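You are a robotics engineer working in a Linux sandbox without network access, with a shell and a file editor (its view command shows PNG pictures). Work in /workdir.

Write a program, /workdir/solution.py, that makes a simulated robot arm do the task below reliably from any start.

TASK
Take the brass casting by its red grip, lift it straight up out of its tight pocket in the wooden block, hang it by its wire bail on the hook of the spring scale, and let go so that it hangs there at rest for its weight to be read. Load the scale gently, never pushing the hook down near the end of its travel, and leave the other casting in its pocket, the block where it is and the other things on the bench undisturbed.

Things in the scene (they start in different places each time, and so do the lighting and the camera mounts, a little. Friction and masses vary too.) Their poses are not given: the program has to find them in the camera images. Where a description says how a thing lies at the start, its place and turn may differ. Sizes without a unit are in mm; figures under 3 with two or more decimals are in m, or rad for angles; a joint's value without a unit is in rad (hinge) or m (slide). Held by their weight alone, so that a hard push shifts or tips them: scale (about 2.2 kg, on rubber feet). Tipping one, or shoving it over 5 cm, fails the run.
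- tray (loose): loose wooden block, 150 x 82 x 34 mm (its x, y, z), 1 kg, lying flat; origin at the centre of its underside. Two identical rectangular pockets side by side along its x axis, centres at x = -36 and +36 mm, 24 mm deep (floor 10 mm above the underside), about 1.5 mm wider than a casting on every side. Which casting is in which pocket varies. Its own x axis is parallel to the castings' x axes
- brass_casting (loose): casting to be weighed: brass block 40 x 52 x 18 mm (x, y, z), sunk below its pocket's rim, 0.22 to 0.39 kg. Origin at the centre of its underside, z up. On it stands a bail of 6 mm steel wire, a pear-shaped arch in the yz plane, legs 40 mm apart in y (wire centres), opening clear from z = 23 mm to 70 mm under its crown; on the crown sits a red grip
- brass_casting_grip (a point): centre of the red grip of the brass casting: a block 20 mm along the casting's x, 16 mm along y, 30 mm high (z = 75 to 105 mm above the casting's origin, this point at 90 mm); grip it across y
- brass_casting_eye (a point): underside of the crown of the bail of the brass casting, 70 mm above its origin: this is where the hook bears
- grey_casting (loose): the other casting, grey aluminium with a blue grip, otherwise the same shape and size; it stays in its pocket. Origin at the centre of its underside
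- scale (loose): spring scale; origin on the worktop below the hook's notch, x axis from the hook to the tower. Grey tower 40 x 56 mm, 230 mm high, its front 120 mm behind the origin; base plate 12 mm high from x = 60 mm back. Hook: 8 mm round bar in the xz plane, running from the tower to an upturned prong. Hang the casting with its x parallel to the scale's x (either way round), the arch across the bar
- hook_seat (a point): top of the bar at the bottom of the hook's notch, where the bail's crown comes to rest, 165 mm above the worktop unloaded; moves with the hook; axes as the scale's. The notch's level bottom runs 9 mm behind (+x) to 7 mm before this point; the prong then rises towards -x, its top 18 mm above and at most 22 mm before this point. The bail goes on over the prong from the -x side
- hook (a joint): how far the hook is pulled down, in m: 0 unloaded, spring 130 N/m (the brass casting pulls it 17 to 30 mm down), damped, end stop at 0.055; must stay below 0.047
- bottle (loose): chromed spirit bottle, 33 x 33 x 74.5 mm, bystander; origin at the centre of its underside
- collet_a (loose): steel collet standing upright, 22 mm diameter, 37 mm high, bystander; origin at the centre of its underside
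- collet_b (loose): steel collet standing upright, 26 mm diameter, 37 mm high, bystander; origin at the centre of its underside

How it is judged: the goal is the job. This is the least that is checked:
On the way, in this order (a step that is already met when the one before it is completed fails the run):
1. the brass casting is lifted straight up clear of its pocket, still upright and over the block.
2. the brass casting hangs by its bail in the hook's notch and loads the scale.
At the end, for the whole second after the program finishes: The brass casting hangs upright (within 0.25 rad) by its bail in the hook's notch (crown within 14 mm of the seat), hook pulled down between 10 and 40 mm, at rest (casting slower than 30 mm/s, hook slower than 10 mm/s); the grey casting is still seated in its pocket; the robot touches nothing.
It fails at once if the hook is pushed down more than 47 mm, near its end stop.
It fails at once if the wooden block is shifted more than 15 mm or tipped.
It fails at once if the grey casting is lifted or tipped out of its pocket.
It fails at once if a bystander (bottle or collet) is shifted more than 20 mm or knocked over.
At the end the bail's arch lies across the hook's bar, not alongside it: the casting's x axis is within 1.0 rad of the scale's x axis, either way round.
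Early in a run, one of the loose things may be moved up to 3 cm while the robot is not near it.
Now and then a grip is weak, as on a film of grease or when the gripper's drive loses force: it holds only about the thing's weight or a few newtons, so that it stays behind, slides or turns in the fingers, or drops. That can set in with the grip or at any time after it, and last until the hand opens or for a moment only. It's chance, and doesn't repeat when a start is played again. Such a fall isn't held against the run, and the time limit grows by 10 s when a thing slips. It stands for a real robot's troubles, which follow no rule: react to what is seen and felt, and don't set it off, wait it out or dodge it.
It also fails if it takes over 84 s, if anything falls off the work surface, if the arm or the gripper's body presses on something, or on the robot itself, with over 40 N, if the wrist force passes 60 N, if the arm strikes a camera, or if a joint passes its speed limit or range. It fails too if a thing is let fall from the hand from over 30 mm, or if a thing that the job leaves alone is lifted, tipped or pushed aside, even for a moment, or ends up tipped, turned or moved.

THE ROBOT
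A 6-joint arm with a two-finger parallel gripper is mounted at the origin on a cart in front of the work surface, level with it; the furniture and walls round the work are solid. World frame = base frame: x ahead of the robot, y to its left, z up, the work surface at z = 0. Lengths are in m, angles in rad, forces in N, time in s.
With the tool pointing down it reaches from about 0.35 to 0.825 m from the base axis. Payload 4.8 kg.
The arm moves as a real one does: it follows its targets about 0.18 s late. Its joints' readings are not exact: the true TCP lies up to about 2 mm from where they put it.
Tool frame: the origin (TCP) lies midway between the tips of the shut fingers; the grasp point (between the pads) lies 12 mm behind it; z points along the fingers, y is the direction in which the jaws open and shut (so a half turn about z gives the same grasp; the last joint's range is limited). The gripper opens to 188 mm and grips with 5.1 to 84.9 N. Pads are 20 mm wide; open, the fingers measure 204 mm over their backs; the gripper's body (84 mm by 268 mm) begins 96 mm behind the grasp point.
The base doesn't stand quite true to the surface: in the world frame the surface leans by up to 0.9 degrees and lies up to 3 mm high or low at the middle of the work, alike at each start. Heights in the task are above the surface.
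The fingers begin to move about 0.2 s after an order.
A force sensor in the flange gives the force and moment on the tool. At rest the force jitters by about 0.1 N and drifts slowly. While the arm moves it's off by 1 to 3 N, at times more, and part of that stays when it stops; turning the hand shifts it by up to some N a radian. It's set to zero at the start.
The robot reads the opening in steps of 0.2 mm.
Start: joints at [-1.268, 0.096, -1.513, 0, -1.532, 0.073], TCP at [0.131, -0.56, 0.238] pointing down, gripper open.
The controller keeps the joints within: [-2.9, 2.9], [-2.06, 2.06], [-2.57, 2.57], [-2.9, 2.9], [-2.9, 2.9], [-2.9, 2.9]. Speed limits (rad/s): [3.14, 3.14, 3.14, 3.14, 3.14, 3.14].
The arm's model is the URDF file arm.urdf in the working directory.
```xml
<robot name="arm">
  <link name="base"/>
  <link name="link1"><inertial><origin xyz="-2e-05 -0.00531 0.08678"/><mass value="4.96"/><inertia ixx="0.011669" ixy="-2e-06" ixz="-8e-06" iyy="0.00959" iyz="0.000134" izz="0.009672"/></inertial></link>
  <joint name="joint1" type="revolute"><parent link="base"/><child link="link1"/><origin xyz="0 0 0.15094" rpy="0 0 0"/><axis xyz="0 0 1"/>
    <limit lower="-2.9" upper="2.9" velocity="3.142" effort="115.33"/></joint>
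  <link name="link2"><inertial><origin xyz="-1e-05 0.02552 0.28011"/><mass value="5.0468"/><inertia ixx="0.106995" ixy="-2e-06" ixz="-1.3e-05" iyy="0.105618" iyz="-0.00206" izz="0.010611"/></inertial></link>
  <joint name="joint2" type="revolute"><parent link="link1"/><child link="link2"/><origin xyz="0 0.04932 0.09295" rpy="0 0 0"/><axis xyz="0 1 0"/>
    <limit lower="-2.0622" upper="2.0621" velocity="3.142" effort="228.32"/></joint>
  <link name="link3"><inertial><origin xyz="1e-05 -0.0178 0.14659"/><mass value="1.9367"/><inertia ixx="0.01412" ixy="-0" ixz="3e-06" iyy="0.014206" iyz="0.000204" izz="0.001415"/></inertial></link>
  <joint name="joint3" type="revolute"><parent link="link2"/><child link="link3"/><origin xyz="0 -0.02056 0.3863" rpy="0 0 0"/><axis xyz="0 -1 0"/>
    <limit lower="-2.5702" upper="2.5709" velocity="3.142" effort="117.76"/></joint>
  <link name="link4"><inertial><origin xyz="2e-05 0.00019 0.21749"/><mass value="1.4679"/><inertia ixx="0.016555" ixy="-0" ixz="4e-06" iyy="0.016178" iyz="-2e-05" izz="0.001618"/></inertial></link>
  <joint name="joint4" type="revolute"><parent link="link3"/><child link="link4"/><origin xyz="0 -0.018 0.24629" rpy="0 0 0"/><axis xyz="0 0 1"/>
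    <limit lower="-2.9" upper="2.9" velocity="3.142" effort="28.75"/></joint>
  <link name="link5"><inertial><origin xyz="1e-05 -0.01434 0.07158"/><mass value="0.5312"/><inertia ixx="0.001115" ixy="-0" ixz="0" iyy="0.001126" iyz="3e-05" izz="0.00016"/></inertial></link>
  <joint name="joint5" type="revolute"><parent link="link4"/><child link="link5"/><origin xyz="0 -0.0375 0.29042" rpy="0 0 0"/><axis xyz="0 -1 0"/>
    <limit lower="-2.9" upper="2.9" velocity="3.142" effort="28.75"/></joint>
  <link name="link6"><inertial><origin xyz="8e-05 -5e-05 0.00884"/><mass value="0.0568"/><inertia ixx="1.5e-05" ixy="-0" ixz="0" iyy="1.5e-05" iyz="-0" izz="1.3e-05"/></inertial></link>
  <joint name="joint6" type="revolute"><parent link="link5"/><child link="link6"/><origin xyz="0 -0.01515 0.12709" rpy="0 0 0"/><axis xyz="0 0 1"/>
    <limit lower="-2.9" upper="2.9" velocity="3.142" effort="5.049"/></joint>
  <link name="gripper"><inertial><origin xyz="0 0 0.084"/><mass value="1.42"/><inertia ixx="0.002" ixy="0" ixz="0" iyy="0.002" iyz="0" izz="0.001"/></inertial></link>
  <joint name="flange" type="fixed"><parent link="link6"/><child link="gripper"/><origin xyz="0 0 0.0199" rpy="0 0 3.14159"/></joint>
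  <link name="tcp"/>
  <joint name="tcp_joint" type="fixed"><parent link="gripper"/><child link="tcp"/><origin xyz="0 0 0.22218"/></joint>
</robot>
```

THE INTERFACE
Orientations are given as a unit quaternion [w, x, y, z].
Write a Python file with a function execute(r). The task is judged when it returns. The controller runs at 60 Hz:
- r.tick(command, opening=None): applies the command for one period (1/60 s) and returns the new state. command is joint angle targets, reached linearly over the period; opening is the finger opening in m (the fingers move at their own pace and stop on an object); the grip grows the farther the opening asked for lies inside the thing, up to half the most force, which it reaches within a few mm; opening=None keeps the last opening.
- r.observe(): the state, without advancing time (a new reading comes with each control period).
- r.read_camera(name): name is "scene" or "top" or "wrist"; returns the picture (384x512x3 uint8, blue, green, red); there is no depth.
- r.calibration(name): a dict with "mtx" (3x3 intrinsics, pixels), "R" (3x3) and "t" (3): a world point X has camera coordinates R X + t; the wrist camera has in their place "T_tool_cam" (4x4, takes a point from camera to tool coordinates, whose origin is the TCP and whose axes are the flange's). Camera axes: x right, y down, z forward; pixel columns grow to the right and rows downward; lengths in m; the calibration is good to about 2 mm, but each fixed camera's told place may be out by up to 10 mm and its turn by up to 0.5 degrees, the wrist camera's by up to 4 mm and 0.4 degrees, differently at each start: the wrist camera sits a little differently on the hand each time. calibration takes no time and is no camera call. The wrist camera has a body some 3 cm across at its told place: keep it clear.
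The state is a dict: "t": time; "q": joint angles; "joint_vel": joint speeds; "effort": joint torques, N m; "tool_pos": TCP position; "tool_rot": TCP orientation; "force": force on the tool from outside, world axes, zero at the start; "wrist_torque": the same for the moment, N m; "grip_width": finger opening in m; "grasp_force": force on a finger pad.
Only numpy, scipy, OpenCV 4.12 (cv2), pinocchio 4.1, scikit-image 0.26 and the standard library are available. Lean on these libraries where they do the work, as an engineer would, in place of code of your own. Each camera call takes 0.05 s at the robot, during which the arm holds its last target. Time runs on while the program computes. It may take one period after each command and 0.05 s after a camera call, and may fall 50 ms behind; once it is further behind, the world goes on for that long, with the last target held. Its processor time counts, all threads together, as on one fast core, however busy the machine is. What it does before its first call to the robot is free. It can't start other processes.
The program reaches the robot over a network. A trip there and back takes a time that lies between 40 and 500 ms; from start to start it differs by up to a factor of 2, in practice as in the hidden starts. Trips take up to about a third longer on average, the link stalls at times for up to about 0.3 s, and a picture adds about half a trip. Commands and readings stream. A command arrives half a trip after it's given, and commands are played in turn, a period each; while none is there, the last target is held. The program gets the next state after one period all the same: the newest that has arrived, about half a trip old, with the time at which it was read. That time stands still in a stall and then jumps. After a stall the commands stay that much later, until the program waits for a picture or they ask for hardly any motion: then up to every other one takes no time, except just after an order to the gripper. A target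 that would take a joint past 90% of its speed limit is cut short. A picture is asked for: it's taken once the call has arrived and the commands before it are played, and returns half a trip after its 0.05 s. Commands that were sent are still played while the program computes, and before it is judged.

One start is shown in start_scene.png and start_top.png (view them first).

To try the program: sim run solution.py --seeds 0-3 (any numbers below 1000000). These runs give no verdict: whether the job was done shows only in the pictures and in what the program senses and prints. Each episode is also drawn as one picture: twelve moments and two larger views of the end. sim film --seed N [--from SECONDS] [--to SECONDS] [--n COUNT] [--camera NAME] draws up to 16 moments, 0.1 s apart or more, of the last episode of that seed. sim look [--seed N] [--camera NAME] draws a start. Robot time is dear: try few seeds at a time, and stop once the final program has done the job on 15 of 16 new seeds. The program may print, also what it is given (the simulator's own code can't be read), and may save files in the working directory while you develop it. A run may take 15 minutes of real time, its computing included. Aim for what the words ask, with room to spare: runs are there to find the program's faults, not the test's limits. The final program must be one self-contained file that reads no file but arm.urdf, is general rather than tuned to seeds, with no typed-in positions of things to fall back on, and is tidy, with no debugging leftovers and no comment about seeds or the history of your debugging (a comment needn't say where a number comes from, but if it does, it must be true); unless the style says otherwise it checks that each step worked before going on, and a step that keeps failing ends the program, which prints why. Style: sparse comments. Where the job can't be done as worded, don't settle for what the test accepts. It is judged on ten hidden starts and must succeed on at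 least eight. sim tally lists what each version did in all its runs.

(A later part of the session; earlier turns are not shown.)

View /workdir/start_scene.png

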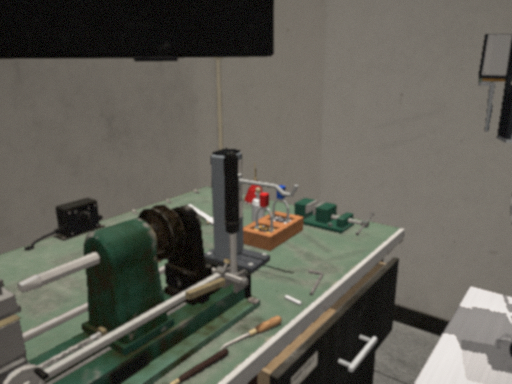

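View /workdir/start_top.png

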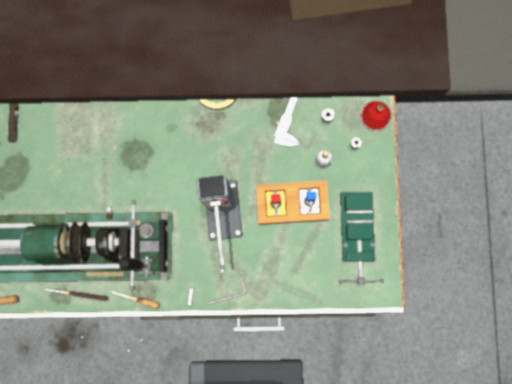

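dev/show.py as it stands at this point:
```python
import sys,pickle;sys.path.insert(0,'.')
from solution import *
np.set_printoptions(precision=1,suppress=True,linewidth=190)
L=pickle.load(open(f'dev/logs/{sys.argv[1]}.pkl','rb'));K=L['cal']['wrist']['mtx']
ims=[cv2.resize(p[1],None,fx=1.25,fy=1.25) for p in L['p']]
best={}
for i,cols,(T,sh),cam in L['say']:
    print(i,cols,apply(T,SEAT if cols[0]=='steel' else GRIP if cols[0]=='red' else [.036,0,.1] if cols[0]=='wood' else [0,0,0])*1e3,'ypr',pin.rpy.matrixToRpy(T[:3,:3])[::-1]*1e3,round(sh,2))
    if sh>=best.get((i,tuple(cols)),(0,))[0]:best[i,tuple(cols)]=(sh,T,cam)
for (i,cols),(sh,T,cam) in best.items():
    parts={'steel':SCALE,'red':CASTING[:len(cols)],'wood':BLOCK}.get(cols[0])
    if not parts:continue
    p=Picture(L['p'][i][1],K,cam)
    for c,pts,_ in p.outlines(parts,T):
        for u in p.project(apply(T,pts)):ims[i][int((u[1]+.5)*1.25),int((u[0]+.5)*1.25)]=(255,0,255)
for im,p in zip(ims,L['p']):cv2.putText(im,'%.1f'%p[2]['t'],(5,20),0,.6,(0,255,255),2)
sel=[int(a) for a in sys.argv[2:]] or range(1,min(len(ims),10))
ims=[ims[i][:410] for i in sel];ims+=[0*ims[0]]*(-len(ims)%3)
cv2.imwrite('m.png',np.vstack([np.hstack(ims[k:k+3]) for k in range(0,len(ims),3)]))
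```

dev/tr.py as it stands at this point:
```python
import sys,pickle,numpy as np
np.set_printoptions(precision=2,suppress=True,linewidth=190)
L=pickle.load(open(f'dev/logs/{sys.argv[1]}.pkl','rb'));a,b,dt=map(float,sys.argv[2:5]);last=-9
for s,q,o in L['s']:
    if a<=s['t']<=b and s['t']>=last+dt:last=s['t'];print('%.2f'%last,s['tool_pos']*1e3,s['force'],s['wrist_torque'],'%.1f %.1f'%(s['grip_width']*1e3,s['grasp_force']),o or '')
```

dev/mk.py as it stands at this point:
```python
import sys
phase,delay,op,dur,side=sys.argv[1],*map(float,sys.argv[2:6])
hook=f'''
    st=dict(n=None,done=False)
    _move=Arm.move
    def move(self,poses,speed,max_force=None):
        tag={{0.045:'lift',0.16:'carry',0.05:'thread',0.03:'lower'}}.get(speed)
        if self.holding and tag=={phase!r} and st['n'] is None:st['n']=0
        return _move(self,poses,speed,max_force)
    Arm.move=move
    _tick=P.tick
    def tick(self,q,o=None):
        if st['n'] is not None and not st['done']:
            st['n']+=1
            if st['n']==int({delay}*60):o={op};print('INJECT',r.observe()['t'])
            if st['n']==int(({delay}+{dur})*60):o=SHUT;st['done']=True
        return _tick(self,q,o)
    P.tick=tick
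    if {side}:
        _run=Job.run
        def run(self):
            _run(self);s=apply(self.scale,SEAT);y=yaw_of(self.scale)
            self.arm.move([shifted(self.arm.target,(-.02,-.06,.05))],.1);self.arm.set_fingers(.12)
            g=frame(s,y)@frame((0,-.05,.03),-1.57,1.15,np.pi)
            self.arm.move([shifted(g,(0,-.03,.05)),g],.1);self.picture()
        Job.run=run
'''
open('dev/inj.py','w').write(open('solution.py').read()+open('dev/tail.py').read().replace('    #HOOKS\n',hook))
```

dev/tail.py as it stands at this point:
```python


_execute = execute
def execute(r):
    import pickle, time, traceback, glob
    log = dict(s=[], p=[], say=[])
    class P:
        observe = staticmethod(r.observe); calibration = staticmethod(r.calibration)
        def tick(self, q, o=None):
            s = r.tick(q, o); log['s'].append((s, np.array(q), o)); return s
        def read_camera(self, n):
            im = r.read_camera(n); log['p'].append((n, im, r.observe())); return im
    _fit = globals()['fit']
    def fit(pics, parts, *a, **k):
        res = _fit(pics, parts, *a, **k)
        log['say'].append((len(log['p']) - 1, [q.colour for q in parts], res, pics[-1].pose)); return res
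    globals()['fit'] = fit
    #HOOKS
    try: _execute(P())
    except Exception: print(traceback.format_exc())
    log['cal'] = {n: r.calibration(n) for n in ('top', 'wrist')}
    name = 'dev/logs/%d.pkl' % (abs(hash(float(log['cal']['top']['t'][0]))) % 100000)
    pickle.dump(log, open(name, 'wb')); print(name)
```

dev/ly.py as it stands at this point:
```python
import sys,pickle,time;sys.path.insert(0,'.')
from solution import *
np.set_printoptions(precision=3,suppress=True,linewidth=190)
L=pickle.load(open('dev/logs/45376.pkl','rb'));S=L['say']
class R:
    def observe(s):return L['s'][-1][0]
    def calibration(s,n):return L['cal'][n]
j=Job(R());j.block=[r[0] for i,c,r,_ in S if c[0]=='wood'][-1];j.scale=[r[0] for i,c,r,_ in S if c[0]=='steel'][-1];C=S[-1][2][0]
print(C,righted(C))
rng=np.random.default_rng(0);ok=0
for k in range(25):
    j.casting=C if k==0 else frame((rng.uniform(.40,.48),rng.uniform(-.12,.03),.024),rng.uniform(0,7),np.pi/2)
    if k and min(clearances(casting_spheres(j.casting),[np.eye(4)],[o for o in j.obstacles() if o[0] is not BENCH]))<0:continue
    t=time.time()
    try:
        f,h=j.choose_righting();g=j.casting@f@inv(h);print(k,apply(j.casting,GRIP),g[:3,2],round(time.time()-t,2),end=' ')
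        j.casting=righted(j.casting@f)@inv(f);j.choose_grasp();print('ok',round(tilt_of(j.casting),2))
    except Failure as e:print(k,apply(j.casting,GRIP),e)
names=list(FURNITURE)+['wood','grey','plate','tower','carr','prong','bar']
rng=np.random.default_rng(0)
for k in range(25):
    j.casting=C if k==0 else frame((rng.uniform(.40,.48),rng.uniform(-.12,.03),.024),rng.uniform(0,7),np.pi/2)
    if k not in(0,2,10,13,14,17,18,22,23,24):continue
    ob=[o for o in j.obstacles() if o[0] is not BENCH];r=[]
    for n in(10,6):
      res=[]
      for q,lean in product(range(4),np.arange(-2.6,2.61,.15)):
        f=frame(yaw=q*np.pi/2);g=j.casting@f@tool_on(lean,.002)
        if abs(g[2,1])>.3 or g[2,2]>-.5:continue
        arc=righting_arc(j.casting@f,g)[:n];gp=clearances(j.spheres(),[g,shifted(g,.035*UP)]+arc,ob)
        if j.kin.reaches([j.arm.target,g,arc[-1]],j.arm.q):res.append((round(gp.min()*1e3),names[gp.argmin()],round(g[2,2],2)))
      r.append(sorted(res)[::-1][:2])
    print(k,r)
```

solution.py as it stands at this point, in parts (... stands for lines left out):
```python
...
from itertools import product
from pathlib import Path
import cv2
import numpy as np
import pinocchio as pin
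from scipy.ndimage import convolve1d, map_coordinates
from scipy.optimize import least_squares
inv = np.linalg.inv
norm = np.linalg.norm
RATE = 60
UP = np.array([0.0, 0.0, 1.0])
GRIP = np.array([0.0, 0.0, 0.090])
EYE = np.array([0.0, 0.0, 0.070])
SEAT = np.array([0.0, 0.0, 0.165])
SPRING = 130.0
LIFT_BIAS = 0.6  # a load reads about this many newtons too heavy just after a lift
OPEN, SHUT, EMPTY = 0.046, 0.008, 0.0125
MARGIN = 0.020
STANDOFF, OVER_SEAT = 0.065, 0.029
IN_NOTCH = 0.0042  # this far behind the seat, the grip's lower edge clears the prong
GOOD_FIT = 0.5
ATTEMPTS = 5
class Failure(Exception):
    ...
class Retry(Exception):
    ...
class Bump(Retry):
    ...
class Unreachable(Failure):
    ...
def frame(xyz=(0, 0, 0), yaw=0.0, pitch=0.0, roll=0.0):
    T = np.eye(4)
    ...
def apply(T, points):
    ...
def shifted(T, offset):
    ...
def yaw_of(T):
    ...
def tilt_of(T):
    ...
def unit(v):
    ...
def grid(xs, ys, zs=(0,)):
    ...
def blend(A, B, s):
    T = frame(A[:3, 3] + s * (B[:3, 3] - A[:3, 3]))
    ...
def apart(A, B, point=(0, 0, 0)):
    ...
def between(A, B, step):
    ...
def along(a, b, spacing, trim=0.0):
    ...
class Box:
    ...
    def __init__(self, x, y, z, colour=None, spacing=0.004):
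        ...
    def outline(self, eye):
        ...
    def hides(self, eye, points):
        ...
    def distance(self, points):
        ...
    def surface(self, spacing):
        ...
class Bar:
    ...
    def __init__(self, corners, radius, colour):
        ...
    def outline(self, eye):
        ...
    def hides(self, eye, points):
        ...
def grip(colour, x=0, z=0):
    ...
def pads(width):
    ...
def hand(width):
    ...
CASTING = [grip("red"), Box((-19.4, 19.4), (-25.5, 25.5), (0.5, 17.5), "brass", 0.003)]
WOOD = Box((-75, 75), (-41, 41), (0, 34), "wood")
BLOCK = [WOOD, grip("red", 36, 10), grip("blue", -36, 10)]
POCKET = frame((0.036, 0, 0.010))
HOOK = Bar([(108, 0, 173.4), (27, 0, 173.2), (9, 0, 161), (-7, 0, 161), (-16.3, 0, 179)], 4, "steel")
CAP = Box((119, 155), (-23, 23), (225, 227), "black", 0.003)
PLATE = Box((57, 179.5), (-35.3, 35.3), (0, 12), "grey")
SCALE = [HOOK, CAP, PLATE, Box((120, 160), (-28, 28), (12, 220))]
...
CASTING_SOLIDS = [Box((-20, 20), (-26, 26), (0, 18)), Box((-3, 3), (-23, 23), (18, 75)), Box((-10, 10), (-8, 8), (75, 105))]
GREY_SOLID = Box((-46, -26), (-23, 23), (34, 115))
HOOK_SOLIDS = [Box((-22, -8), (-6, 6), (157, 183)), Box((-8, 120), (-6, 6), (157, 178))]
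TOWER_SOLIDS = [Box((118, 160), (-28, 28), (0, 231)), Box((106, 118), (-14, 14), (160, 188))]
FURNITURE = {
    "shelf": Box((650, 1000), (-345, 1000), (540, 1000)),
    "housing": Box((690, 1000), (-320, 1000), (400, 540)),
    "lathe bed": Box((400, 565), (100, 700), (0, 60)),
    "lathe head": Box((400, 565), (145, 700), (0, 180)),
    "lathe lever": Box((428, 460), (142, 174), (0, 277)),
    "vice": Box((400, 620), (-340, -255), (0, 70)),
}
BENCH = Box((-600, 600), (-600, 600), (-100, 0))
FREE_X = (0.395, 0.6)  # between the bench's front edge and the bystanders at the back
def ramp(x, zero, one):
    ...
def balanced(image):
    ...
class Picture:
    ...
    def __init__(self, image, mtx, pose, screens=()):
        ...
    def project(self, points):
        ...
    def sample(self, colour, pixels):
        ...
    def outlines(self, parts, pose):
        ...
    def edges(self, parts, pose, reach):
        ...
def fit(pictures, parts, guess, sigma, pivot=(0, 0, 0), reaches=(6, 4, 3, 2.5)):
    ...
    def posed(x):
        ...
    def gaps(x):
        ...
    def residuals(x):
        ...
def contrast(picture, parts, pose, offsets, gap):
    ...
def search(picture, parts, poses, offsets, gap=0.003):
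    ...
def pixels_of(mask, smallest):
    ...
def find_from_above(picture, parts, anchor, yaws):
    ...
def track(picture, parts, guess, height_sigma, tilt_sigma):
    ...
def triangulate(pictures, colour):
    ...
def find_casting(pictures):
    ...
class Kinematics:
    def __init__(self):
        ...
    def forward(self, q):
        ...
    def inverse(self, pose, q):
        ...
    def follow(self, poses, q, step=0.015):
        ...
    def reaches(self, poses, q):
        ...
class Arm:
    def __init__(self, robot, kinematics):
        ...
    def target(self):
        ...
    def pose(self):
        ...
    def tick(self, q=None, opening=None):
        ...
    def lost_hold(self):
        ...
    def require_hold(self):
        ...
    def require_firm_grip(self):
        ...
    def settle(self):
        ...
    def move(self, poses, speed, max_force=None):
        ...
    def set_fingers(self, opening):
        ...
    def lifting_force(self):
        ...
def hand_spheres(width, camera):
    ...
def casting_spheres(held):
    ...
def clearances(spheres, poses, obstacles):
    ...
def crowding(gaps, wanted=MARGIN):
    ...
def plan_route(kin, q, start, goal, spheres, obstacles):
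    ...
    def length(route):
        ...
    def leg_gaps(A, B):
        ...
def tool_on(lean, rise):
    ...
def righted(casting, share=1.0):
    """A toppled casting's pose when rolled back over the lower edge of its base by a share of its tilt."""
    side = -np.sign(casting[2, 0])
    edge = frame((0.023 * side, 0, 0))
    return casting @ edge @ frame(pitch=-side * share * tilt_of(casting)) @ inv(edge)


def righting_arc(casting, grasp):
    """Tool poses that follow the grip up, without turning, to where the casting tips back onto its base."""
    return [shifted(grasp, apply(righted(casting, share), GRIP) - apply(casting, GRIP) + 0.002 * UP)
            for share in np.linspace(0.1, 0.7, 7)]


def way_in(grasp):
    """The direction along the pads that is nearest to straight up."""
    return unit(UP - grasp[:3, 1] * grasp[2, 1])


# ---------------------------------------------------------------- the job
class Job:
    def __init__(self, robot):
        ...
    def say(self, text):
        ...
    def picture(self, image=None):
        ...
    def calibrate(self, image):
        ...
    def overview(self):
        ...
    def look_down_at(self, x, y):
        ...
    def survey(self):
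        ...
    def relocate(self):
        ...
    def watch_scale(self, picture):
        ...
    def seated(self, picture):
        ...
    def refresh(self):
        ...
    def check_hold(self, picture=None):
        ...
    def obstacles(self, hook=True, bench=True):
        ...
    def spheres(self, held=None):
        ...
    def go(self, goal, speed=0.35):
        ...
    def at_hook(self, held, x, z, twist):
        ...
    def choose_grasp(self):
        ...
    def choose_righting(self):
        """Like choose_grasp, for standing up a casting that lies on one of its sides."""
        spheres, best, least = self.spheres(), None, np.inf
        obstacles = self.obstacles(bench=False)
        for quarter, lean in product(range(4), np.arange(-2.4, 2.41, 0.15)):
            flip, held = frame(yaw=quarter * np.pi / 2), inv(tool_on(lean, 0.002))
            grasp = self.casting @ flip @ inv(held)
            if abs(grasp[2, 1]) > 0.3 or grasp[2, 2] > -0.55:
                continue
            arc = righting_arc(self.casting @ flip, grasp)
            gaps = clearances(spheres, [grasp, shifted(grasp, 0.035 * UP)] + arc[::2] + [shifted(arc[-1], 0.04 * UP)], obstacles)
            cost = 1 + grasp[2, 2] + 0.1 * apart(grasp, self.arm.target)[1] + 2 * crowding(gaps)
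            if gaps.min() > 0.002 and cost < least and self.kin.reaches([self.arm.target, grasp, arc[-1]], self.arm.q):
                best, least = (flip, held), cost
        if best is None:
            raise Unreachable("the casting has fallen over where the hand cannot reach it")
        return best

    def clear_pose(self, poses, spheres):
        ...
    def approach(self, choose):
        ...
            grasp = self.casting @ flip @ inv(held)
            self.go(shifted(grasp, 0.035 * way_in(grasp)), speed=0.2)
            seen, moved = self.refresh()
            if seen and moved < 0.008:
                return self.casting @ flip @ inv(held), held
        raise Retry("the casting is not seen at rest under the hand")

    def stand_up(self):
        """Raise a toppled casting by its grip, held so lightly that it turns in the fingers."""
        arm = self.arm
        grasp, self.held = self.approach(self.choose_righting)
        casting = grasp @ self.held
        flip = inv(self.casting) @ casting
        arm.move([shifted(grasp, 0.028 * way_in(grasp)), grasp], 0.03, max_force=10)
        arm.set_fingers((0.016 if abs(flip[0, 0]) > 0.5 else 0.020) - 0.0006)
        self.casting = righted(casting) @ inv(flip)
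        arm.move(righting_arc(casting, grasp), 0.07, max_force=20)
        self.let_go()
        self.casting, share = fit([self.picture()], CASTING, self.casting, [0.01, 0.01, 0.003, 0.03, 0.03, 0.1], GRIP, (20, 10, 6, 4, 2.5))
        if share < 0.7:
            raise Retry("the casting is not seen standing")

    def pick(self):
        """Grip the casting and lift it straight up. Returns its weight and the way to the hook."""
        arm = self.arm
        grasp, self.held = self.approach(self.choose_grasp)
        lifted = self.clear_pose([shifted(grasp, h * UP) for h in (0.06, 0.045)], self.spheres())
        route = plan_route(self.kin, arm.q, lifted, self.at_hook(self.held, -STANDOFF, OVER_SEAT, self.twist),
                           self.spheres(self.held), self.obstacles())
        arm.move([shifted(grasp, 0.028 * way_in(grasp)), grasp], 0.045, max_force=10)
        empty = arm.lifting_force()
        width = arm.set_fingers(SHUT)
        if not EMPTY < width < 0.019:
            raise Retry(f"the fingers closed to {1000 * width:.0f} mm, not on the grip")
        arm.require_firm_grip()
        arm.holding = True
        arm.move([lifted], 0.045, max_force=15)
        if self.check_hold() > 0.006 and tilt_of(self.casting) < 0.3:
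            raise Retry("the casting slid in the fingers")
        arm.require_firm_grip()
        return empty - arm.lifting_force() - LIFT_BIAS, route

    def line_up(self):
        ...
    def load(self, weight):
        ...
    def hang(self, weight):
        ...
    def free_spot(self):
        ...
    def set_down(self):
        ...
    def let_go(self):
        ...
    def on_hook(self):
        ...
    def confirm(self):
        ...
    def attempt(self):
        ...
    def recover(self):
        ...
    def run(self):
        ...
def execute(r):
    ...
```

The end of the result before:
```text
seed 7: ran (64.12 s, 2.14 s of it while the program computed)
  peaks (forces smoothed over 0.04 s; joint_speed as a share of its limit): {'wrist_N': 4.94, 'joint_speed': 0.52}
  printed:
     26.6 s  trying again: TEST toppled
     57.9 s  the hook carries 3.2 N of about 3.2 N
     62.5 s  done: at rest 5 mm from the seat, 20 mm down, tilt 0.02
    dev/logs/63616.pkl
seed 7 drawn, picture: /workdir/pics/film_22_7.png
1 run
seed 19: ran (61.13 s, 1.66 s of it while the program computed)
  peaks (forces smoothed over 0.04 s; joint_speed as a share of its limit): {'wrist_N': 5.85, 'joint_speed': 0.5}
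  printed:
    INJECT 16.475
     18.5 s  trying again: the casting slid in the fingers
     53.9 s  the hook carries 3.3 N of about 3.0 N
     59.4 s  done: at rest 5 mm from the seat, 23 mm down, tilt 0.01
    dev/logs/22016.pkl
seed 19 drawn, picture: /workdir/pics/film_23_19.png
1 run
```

```bash
cd /workdir; python3 dev/show.py 22016 | grep -v steel | sed -n 8,20p;  python3 dev/tr.py 22016 18 24 0.2; python3 dev/show.py 63616 5 6 7 8 9 10 | grep brass | tail -12
```

View /workdir/m.png

```text
3 ['wood', 'red', 'blue'] [ 550.6 -150.7  104.2] ypr [-2160.9     5.    -12.2] 0.95
3 ['red'] [ 550.6 -150.7  104.2] ypr [-2160.9     5.    -12.2] 1.0
4 ['red', 'brass'] [ 551.1 -151.6  154. ] ypr [979.7 -12.1  12.6] 0.92
5 ['wood', 'blue'] [ 548.9 -150.9  104.3] ypr [-2164.4     4.9   -12.1] 0.84
5 ['wood', 'blue'] [ 548.9 -150.9  104.3] ypr [-2164.4     4.9   -12.1] 0.84
5 ['red'] [ 548.1 -151.4  104.3] ypr [-2164.5     4.9   -12.1] 0.85
6 ['wood', 'red', 'blue'] [ 549.8 -149.8  104.9] ypr [-2171.9     5.6    -9.8] 0.95
6 ['wood', 'red', 'blue'] [ 549.8 -149.8  104.9] ypr [-2171.9     5.6    -9.8] 0.95
6 ['red'] [ 549.  -150.   104.9] ypr [-2171.8     5.6    -9.8] 1.0
7 ['wood', 'red', 'blue'] [ 549.5 -149.7  105.2] ypr [-2175.5     7.4    -8.8] 0.91
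7 ['wood', 'red', 'blue'] [ 549.5 -149.7  105.2] ypr [-2175.6     7.4    -8.8] 0.91
7 ['red'] [ 549.1 -150.   105.2] ypr [-2175.3     7.4    -8.8] 1.0
8 ['red', 'brass'] [ 549.2 -151.5  161.7] ypr [966.5 -10.7  10.5] 0.92
18.51 [ 551.52 -149.25  154.35] [-1.81 -1.49 -4.14] [-0.24  0.14  0.01] 15.7 42.4 
18.71 [ 551.53 -149.25  154.36] [-1.49 -1.58 -4.41] [-0.24  0.14  0.01] 15.7 42.4 
18.91 [ 551.53 -149.25  154.36] [-1.67 -1.33 -4.32] [-0.24  0.14  0.02] 15.7 42.4 
19.12 [ 551.53 -149.25  154.36] [-1.62 -1.51 -4.24] [-0.24  0.14  0.01] 15.7 42.4 
19.32 [ 551.83 -149.35  154.33] [-2.69 -0.77 -4.3 ] [-0.19  0.28  0.03] 15.7 42.4 
19.52 [ 553.09 -150.03  145.96] [-1.67 -1.47 -4.15] [-0.25  0.15  0.  ] 15.7 42.4 
19.73 [ 551.8  -149.81  136.99] [-1.06 -1.36 -3.84] [-0.24  0.17  0.01] 15.7 42.4 
19.93 [ 551.6  -149.78  135.16] [-1.76 -1.64 -2.83] [-0.24  0.16  0.02] 15.7 42.4 
20.14 [ 551.56 -149.46  134.71] [-1.43 -1.01 -3.4 ] [-0.22  0.15  0.01] 15.7 42.4 
20.35 [ 551.5  -149.39  134.58] [-1.87 -1.36 -3.17] [-0.24  0.15  0.01] 15.7 42.4 
20.56 [ 551.52 -149.23  134.54] [-1.53 -1.04 -3.65] [-0.26  0.15  0.01] 15.7 42.4 
20.76 [ 551.62 -149.23  133.5 ] [-1.24 -1.39 -3.55] [-0.26  0.16  0.01] 15.7 42.4 
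20.98 [ 551.55 -149.26  131.23] [-1.58 -1.06 -3.37] [-0.26  0.17  0.  ] 15.7 42.4 
21.18 [ 551.53 -149.31  128.86] [-0.98 -1.44 -3.54] [-0.24  0.15  0.01] 15.7 42.4 
21.38 [ 551.58 -149.13  126.38] [-1.36 -1.48 -3.59] [-0.24  0.16  0.01] 15.7 42.4 
21.58 [ 551.56 -149.19  123.98] [-1.64 -1.52 -3.31] [-0.23  0.15  0.01] 15.7 42.4 
21.78 [ 551.55 -149.28  121.58] [-1.77 -1.66 -3.97] [-0.25  0.15  0.01] 15.7 42.4 
21.98 [ 551.53 -149.35  119.18] [-1.26 -1.91 -3.9 ] [-0.27  0.16  0.02] 15.7 42.4 
22.18 [ 551.59 -149.12  116.78] [-1.34 -1.43 -3.8 ] [-0.22  0.14  0.02] 15.7 42.4 
22.39 [ 551.52 -149.18  114.88] [-1.41 -1.36 -3.58] [-0.24  0.15  0.  ] 15.7 42.4 
22.60 [ 551.56 -149.22  114.6 ] [-1.68 -1.61 -3.45] [-0.25  0.15  0.01] 15.7 42.4 0.046
22.82 [ 551.56 -149.22  114.57] [-1.41 -1.27 -3.58] [-0.25  0.16  0.  ] 15.7 42.4 0.046
23.02 [ 551.55 -149.22  114.55] [-1.66 -1.4  -3.71] [-0.25  0.16  0.01] 15.7 42.4 0.046
23.23 [ 551.59 -149.23  114.61] [-1.61 -1.2  -1.4 ] [-0.15  0.12  0.01] 37.8 0.0 0.046
23.43 [ 551.89 -148.92  114.89] [-1.2  -1.18  0.03] [-0.14  0.07  0.  ] 45.8 0.0 
23.63 [ 551.93 -148.88  114.93] [-1.2  -1.62 -0.03] [-0.15  0.08  0.01] 46.1 0.0 
23.83 [ 551.82 -148.84  114.78] [-1.53 -1.76 -0.72] [-0.15  0.11  0.01] 46.1 0.0 
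6 ['red', 'brass'] [446.6 -24.6  96.7] ypr [1554.7   -6.7  123.2] 0.92
6 ['red', 'brass'] [446.9 -24.4  97.3] ypr [2514.9  -30.2  103.5] 0.41
6 ['red', 'brass'] [449.2 -23.9  99.6] ypr [3113.4 -221.3  -57.2] 0.54
7 ['red', 'brass'] [448.2 -25.6  96.6] ypr [1551.3   -3.5  122.4] 0.93
8 ['red', 'brass'] [448.5 -24.4  96.8] ypr [1558.2   -1.6  118.5] 0.92
9 ['red', 'brass'] [448.5 -24.3 156.6] ypr [1559.2   -1.   116.7] 0.9
10 ['red', 'brass'] [481.6  47.6 218.4] ypr [149.3   1.2  -1.2] 0.89
11 ['red', 'brass'] [550.5  57.8 179. ] ypr [147.4   0.8  -0. ] 0.86
12 ['red', 'brass'] [551.1  57.5 169.1] ypr [147.2  12.1  12. ] 0.87
13 ['red', 'brass'] [551.1  57.5 169.1] ypr [148.1  13.3  12. ] 0.87
14 ['red', 'brass'] [551.   57.9 168.9] ypr [149.2  13.   12. ] 0.86
15 ['red', 'brass'] [551.   57.6 168.6] ypr [147.   12.4  11.2] 0.87
```

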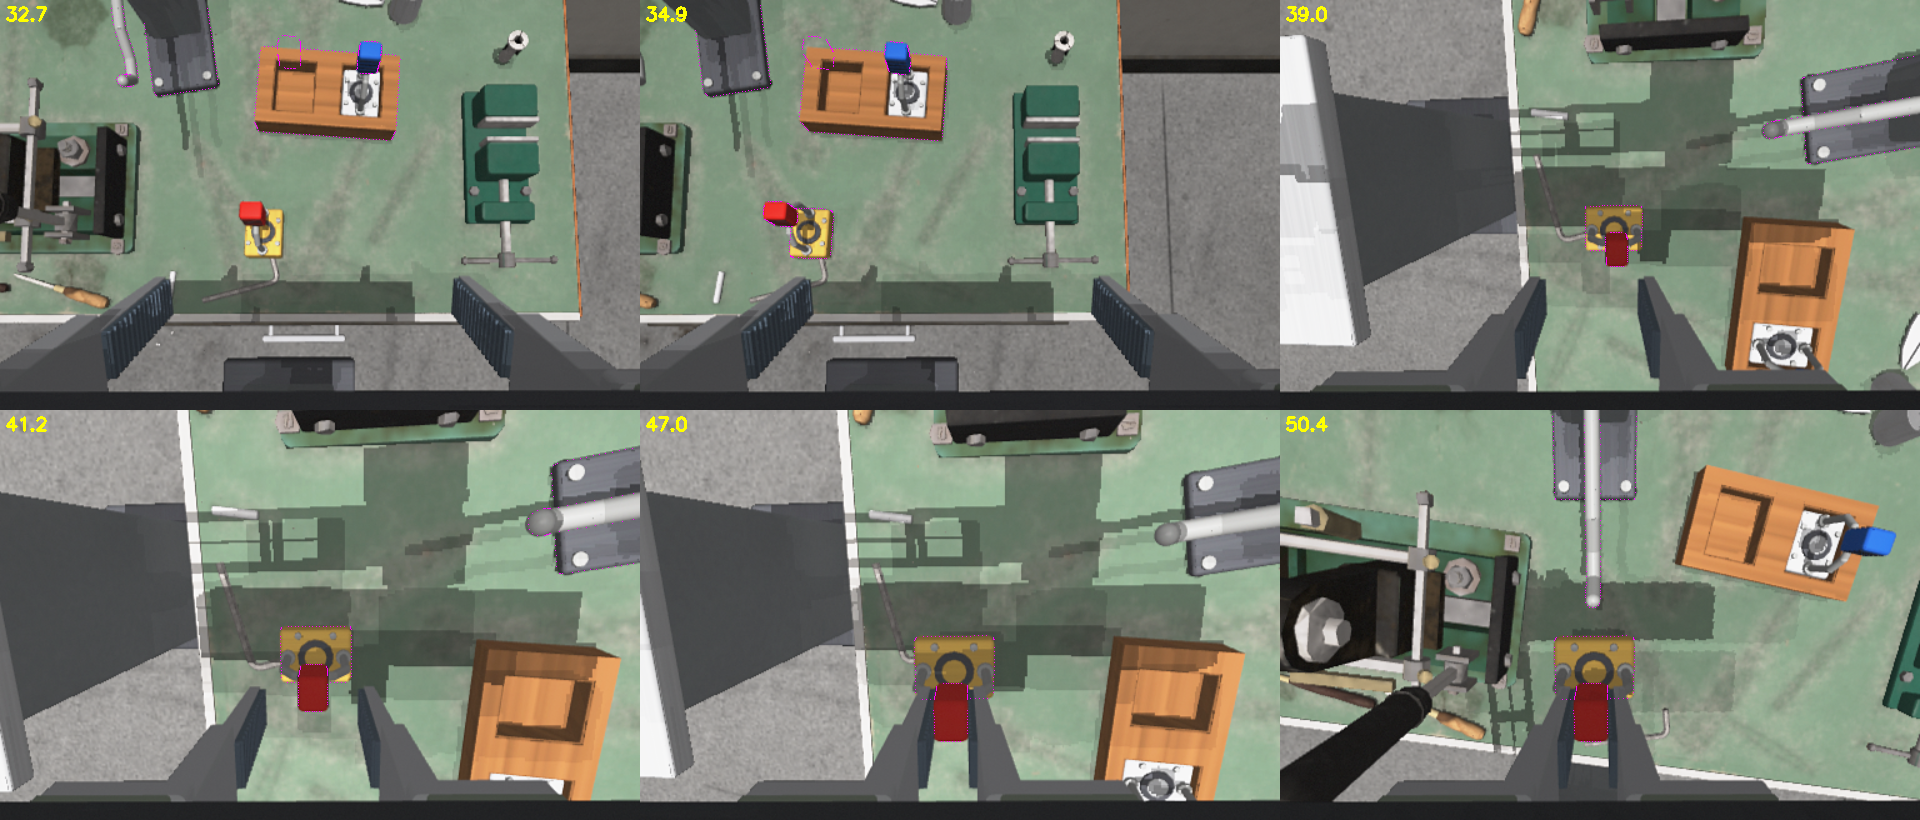

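```bash
cd /workdir; sed -i 's/np.linspace(0.1, 0.7, 7)/np.linspace(0.1, 0.6, 6)/' solution.py; python3 - <<'E'
v=open('solution.py').read()
hook='''
    _pick=Job.pick;st=[];_cg=Job.choose_grasp
    def cg(self):
        if st:return _cg(self)
        return frame(yaw=0 if np.sin(yaw_of(self.casting))>0 else np.pi),inv(tool_on(-.55,.002))
    Job.choose_grasp=cg;_pr=plan_route
    def pick(self):
        if st:return _pick(self)
        a=self.arm;g,self.held=self.approach(self.choose_grasp);st.append(1)
        a.move([g],.05,max_force=10);a.set_fingers(SHUT);a.holding=True;a.move([shifted(g,.045*UP)],.05);e=frame((-.02,0,0))
        c=frame((.46,-.04,.01),1.5);t=c@e@frame(pitch=-1.53)@inv(e)
        up=shifted(c@inv(self.held),.05*UP)
        a.move([up,shifted(t@inv(self.held),.05*UP),t@inv(self.held)],.16,max_force=18)
        self.let_go();a.move([shifted(a.target,.12*UP)],.2)
        raise Retry('TEST toppled')
    Job.pick=pick
'''
open('dev/inj.py','w').write(v+open('dev/tail.py').read().replace('    #HOOKS\n',hook))
E
sim run dev/inj.py --seeds 7; python3 dev/show.py 63616 4 5 6 7 8 9 | grep brass | tail -12
```

View /workdir/m.png

```text
seed 7: stopped at 84.00 s: out of time (84.0 s, 2.91 s of it while the program computed)
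  peaks (forces smoothed over 0.04 s; joint_speed as a share of its limit): {'wrist_N': 6.14, 'joint_speed': 0.53}
  printed:
     23.3 s  trying again: TEST toppled
     47.3 s  trying again: the casting is not seen standing
     70.5 s  trying again: the casting is not seen standing
seed 7 drawn, picture: /workdir/pics/film_24_7.png
1 run
6 ['red', 'brass'] [446.6 -24.6  96.7] ypr [1554.7   -6.7  123.2] 0.92
6 ['red', 'brass'] [446.9 -24.4  97.3] ypr [2514.9  -30.2  103.5] 0.41
6 ['red', 'brass'] [449.2 -23.9  99.6] ypr [3113.4 -221.3  -57.2] 0.54
7 ['red', 'brass'] [448.2 -25.6  96.6] ypr [1551.3   -3.5  122.4] 0.93
8 ['red', 'brass'] [448.5 -24.4  96.8] ypr [1558.2   -1.6  118.5] 0.92
9 ['red', 'brass'] [448.5 -24.3 156.6] ypr [1559.2   -1.   116.7] 0.9
10 ['red', 'brass'] [481.6  47.6 218.4] ypr [149.3   1.2  -1.2] 0.89
11 ['red', 'brass'] [550.5  57.8 179. ] ypr [147.4   0.8  -0. ] 0.86
12 ['red', 'brass'] [551.1  57.5 169.1] ypr [147.2  12.1  12. ] 0.87
13 ['red', 'brass'] [551.1  57.5 169.1] ypr [148.1  13.3  12. ] 0.87
14 ['red', 'brass'] [551.   57.9 168.9] ypr [149.2  13.   12. ] 0.86
15 ['red', 'brass'] [551.   57.6 168.6] ypr [147.   12.4  11.2] 0.87
```

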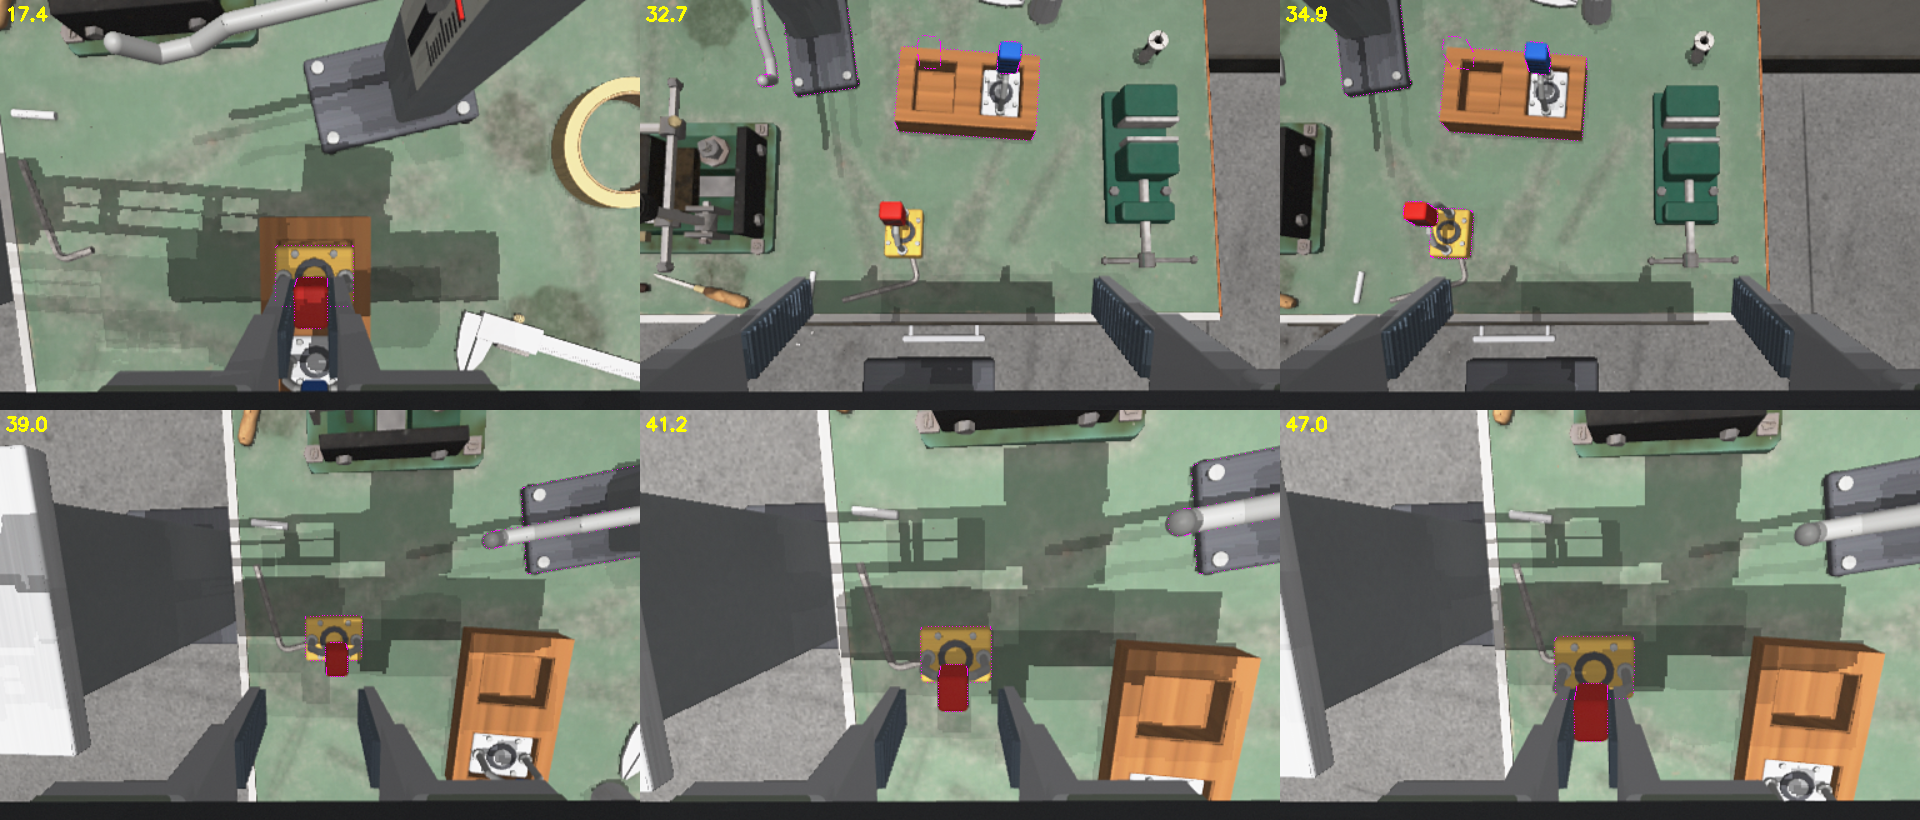

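```bash
cd /workdir; sim film --seed 7 --from 38 --to 48 --n 16 --camera wrist
```

```text
picture: /workdir/pics/part_0_7.png
```

View /workdir/pics/part_0_7.png

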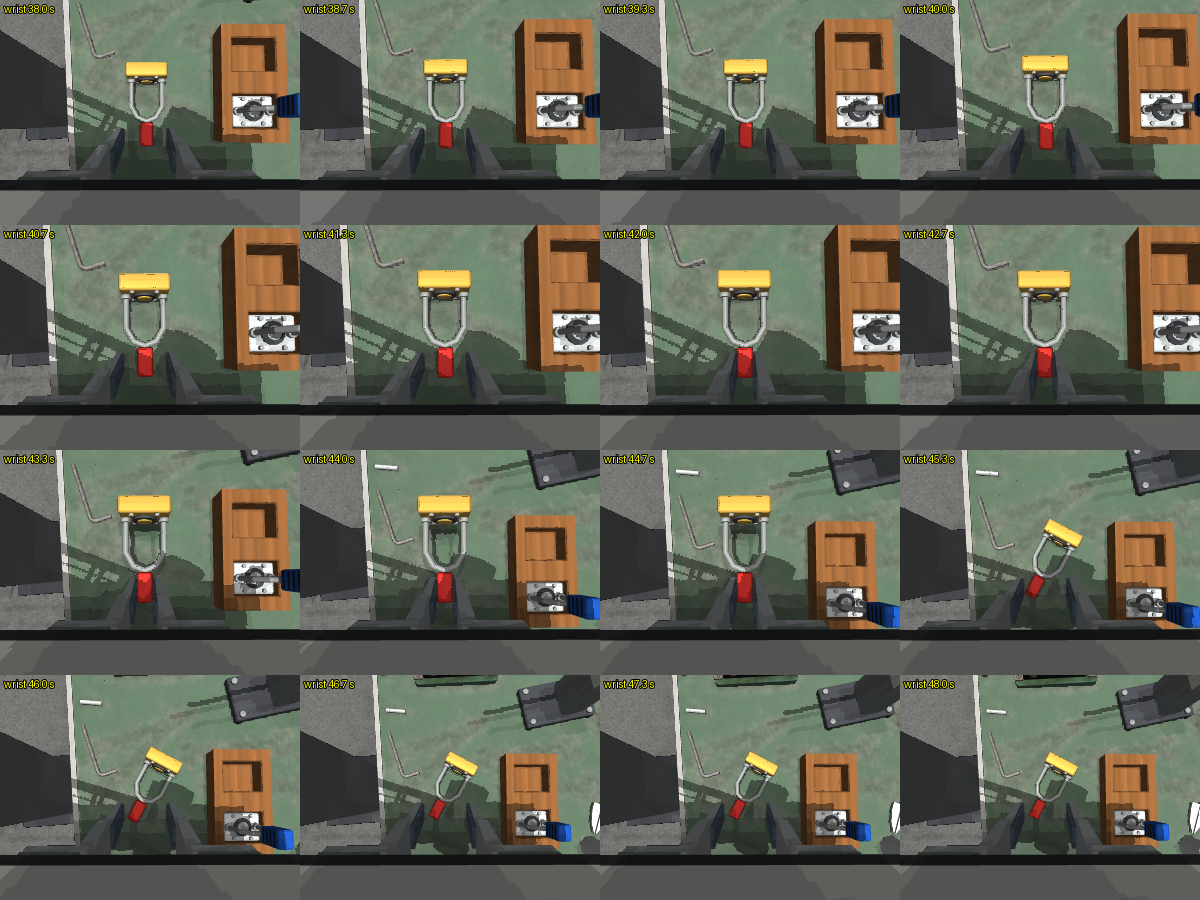

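```bash
cd /workdir; python3 - <<'E'
v=open('solution.py').read()
i=v.index("def righting_arc(");j=v.index("def way_in(")
v=v[:i]+'''def righting_arc(casting, held):
    """Tool poses that roll a toppled casting half way up, from where it tips back onto its base."""
    return [shifted(righted(casting, share) @ inv(held), 0.004 * UP) for share in np.linspace(0, 0.5, 6)]


'''+v[j:]
v=v.replace('''            if abs(grasp[2, 1]) > 0.3 or grasp[2, 2] > -0.55:
                continue
            arc = righting_arc(self.casting @ flip, grasp)
            gaps = clearances(spheres, [grasp, shifted(grasp, 0.035 * UP)] + arc[::2] + [shifted(arc[-1], 0.04 * UP)], obstacles)
            cost = 1 + grasp[2, 2] + 0.1''','''            arc = righting_arc(self.casting @ flip, held)
            steepness = -max(grasp[2, 2], arc[-1][2, 2])
            if abs(grasp[2, 1]) > 0.3 or steepness < 0.45:
                continue
            gaps = clearances(spheres, arc + [shifted(grasp, 0.035 * UP), shifted(arc[-1], 0.04 * UP)], obstacles)
            cost = 1 - steepness + 0.1''')
i=v.index("    def stand_up(");j=v.index("    def pick(")
v=v[:i]+'''    def take_hold(self, grasp, widths):
        arm = self.arm
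        arm.move([shifted(grasp, 0.028 * way_in(grasp)), grasp], 0.045, max_force=10)
        width = arm.set_fingers(SHUT)
        if not widths[0] < width < widths[1]:
            raise Retry(f"the fingers closed to {1000 * width:.0f} mm, not on the grip")
        arm.require_firm_grip()
        arm.holding = True

    def stand_up(self):
        """Roll a toppled casting back onto its base."""
        grasp, self.held = self.approach(self.choose_righting)
        casting = grasp @ self.held
        standing = righted(casting) @ inv(casting) @ self.casting
        self.take_hold(grasp, (EMPTY, 0.023))
        try:
            self.arm.move(righting_arc(casting, self.held), 0.06, max_force=15)
        finally:
            self.let_go()
        sigma = [0.01, 0.01, 0.003, 0.03, 0.03, 0.1]
        self.casting, share = fit([self.picture()], CASTING, standing, sigma, GRIP, (20, 10, 6, 4, 2.5))
        if share < 0.7:
            raise Retry("the casting is not seen standing")

'''+v[j:]
i=v.index("        arm.move([shifted(grasp, 0.028 * way_in(grasp)), grasp], 0.045, max_force=10)\n        empty");j=v.index("        arm.move([lifted], 0.045")
v=v[:i]+"        self.take_hold(grasp, (EMPTY, 0.019))\n        empty = arm.lifting_force()\n"+v[j:]
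open('solution.py','w').write(v)
s=open('dev/inj.py').read();open('dev/inj.py','w').write(v+s[s.index('\n\n\n_execute = execute'):])
s=open('dev/ly.py').read();open('dev/ly.py','w').write(s[:s.index('names=list')])
E
OMP_NUM_THREADS=1 python3 dev/ly.py | tail -17; sim run dev/inj.py --seeds 7; python3 dev/show.py 63616 4 5 6 7 8 9 10 11 12| grep brass | tail -12
```

View /workdir/m.png

```text
0 [0.406 0.056 0.03 ] the casting has fallen over where the hand cannot reach it
2 [0.491 0.012 0.024] the casting has fallen over where the hand cannot reach it
3 [ 0.378 -0.066  0.024] [ 0.285  0.223 -0.932] 0.05 ok 0.0
6 [ 0.342 -0.045  0.024] [ 0.175  0.132 -0.976] 0.05 ok 0.0
8 [ 0.394 -0.108  0.024] [ 0.113  0.611 -0.783] 0.05 ok 0.0
10 [ 0.464 -0.106  0.024] the casting has fallen over where the hand cannot reach it
11 [0.508 0.011 0.024] [ 0.046  0.064 -0.997] 0.04 ok 0.0
12 [0.407 0.033 0.024] the casting has fallen over where the hand cannot reach it
13 [0.526 0.036 0.024] the casting has fallen over where the hand cannot reach it
14 [0.372 0.036 0.024] the casting has fallen over where the hand cannot reach it
15 [ 0.365 -0.034  0.024] [ 0.065 -0.028 -0.997] 0.05 ok 0.0
17 [ 0.471 -0.058  0.024] the casting has fallen over where the hand cannot reach it
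18 [0.502 0.047 0.024] the casting has fallen over where the hand cannot reach it
19 [ 0.337 -0.098  0.024] [ 0.071  0.001 -0.997] 0.05 ok 0.0
22 [ 0.446 -0.165  0.024] the casting has fallen over where the hand cannot reach it
23 [0.341 0.071 0.024] the casting has fallen over where the hand cannot reach it
24 [ 0.497 -0.007  0.024] the casting has fallen over where the hand cannot reach it
seed 7: ran (75.1 s, 2.18 s of it while the program computed)
  peaks (forces smoothed over 0.04 s; joint_speed as a share of its limit): {'wrist_N': 4.77, 'joint_speed': 0.52}
  printed:
     23.4 s  trying again: TEST toppled
     68.5 s  the hook carries 3.1 N of about 3.1 N
     73.5 s  done: at rest 5 mm from the seat, 20 mm down, tilt 0.02
    dev/logs/63616.pkl
seed 7 drawn, picture: /workdir/pics/film_25_7.png
1 run
7 ['red', 'brass'] [ 453.  -149.1   21.3] ypr [ 1805.4  1536.3 -2842.6] 0.71
8 ['red', 'brass'] [460.5 -36.1  93.5] ypr [-1607.7     4.2    -0.7] 0.86
9 ['red', 'brass'] [460.1 -36.8  94.2] ypr [-1624.      2.5    -6.2] 0.94
10 ['red', 'brass'] [460.  -36.   94.8] ypr [-1627.9     0.9    -6. ] 0.9
11 ['red', 'brass'] [460.  -36.1 154. ] ypr [1514.3   -2.5    4.8] 0.9
12 ['red', 'brass'] [481.6  47.5 217.7] ypr [148.9  -1.7  -1.4] 0.9
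13 ['red', 'brass'] [550.5  57.7 179. ] ypr [146.3   0.5  -0.2] 0.85
14 ['red', 'brass'] [550.4  57.9 167.1] ypr [145.7  11.   13.8] 0.87
15 ['red', 'brass'] [550.9  57.5 168.2] ypr [145.1  13.2  14.2] 0.88
16 ['red', 'brass'] [551.   57.7 168.7] ypr [145.7  14.   15.1] 0.89
17 ['red', 'brass'] [551.   57.5 168.5] ypr [146.6  13.2  14. ] 0.87
18 ['red', 'brass'] [550.9  57.4 168.5] ypr [146.7  13.   14. ] 0.87
```

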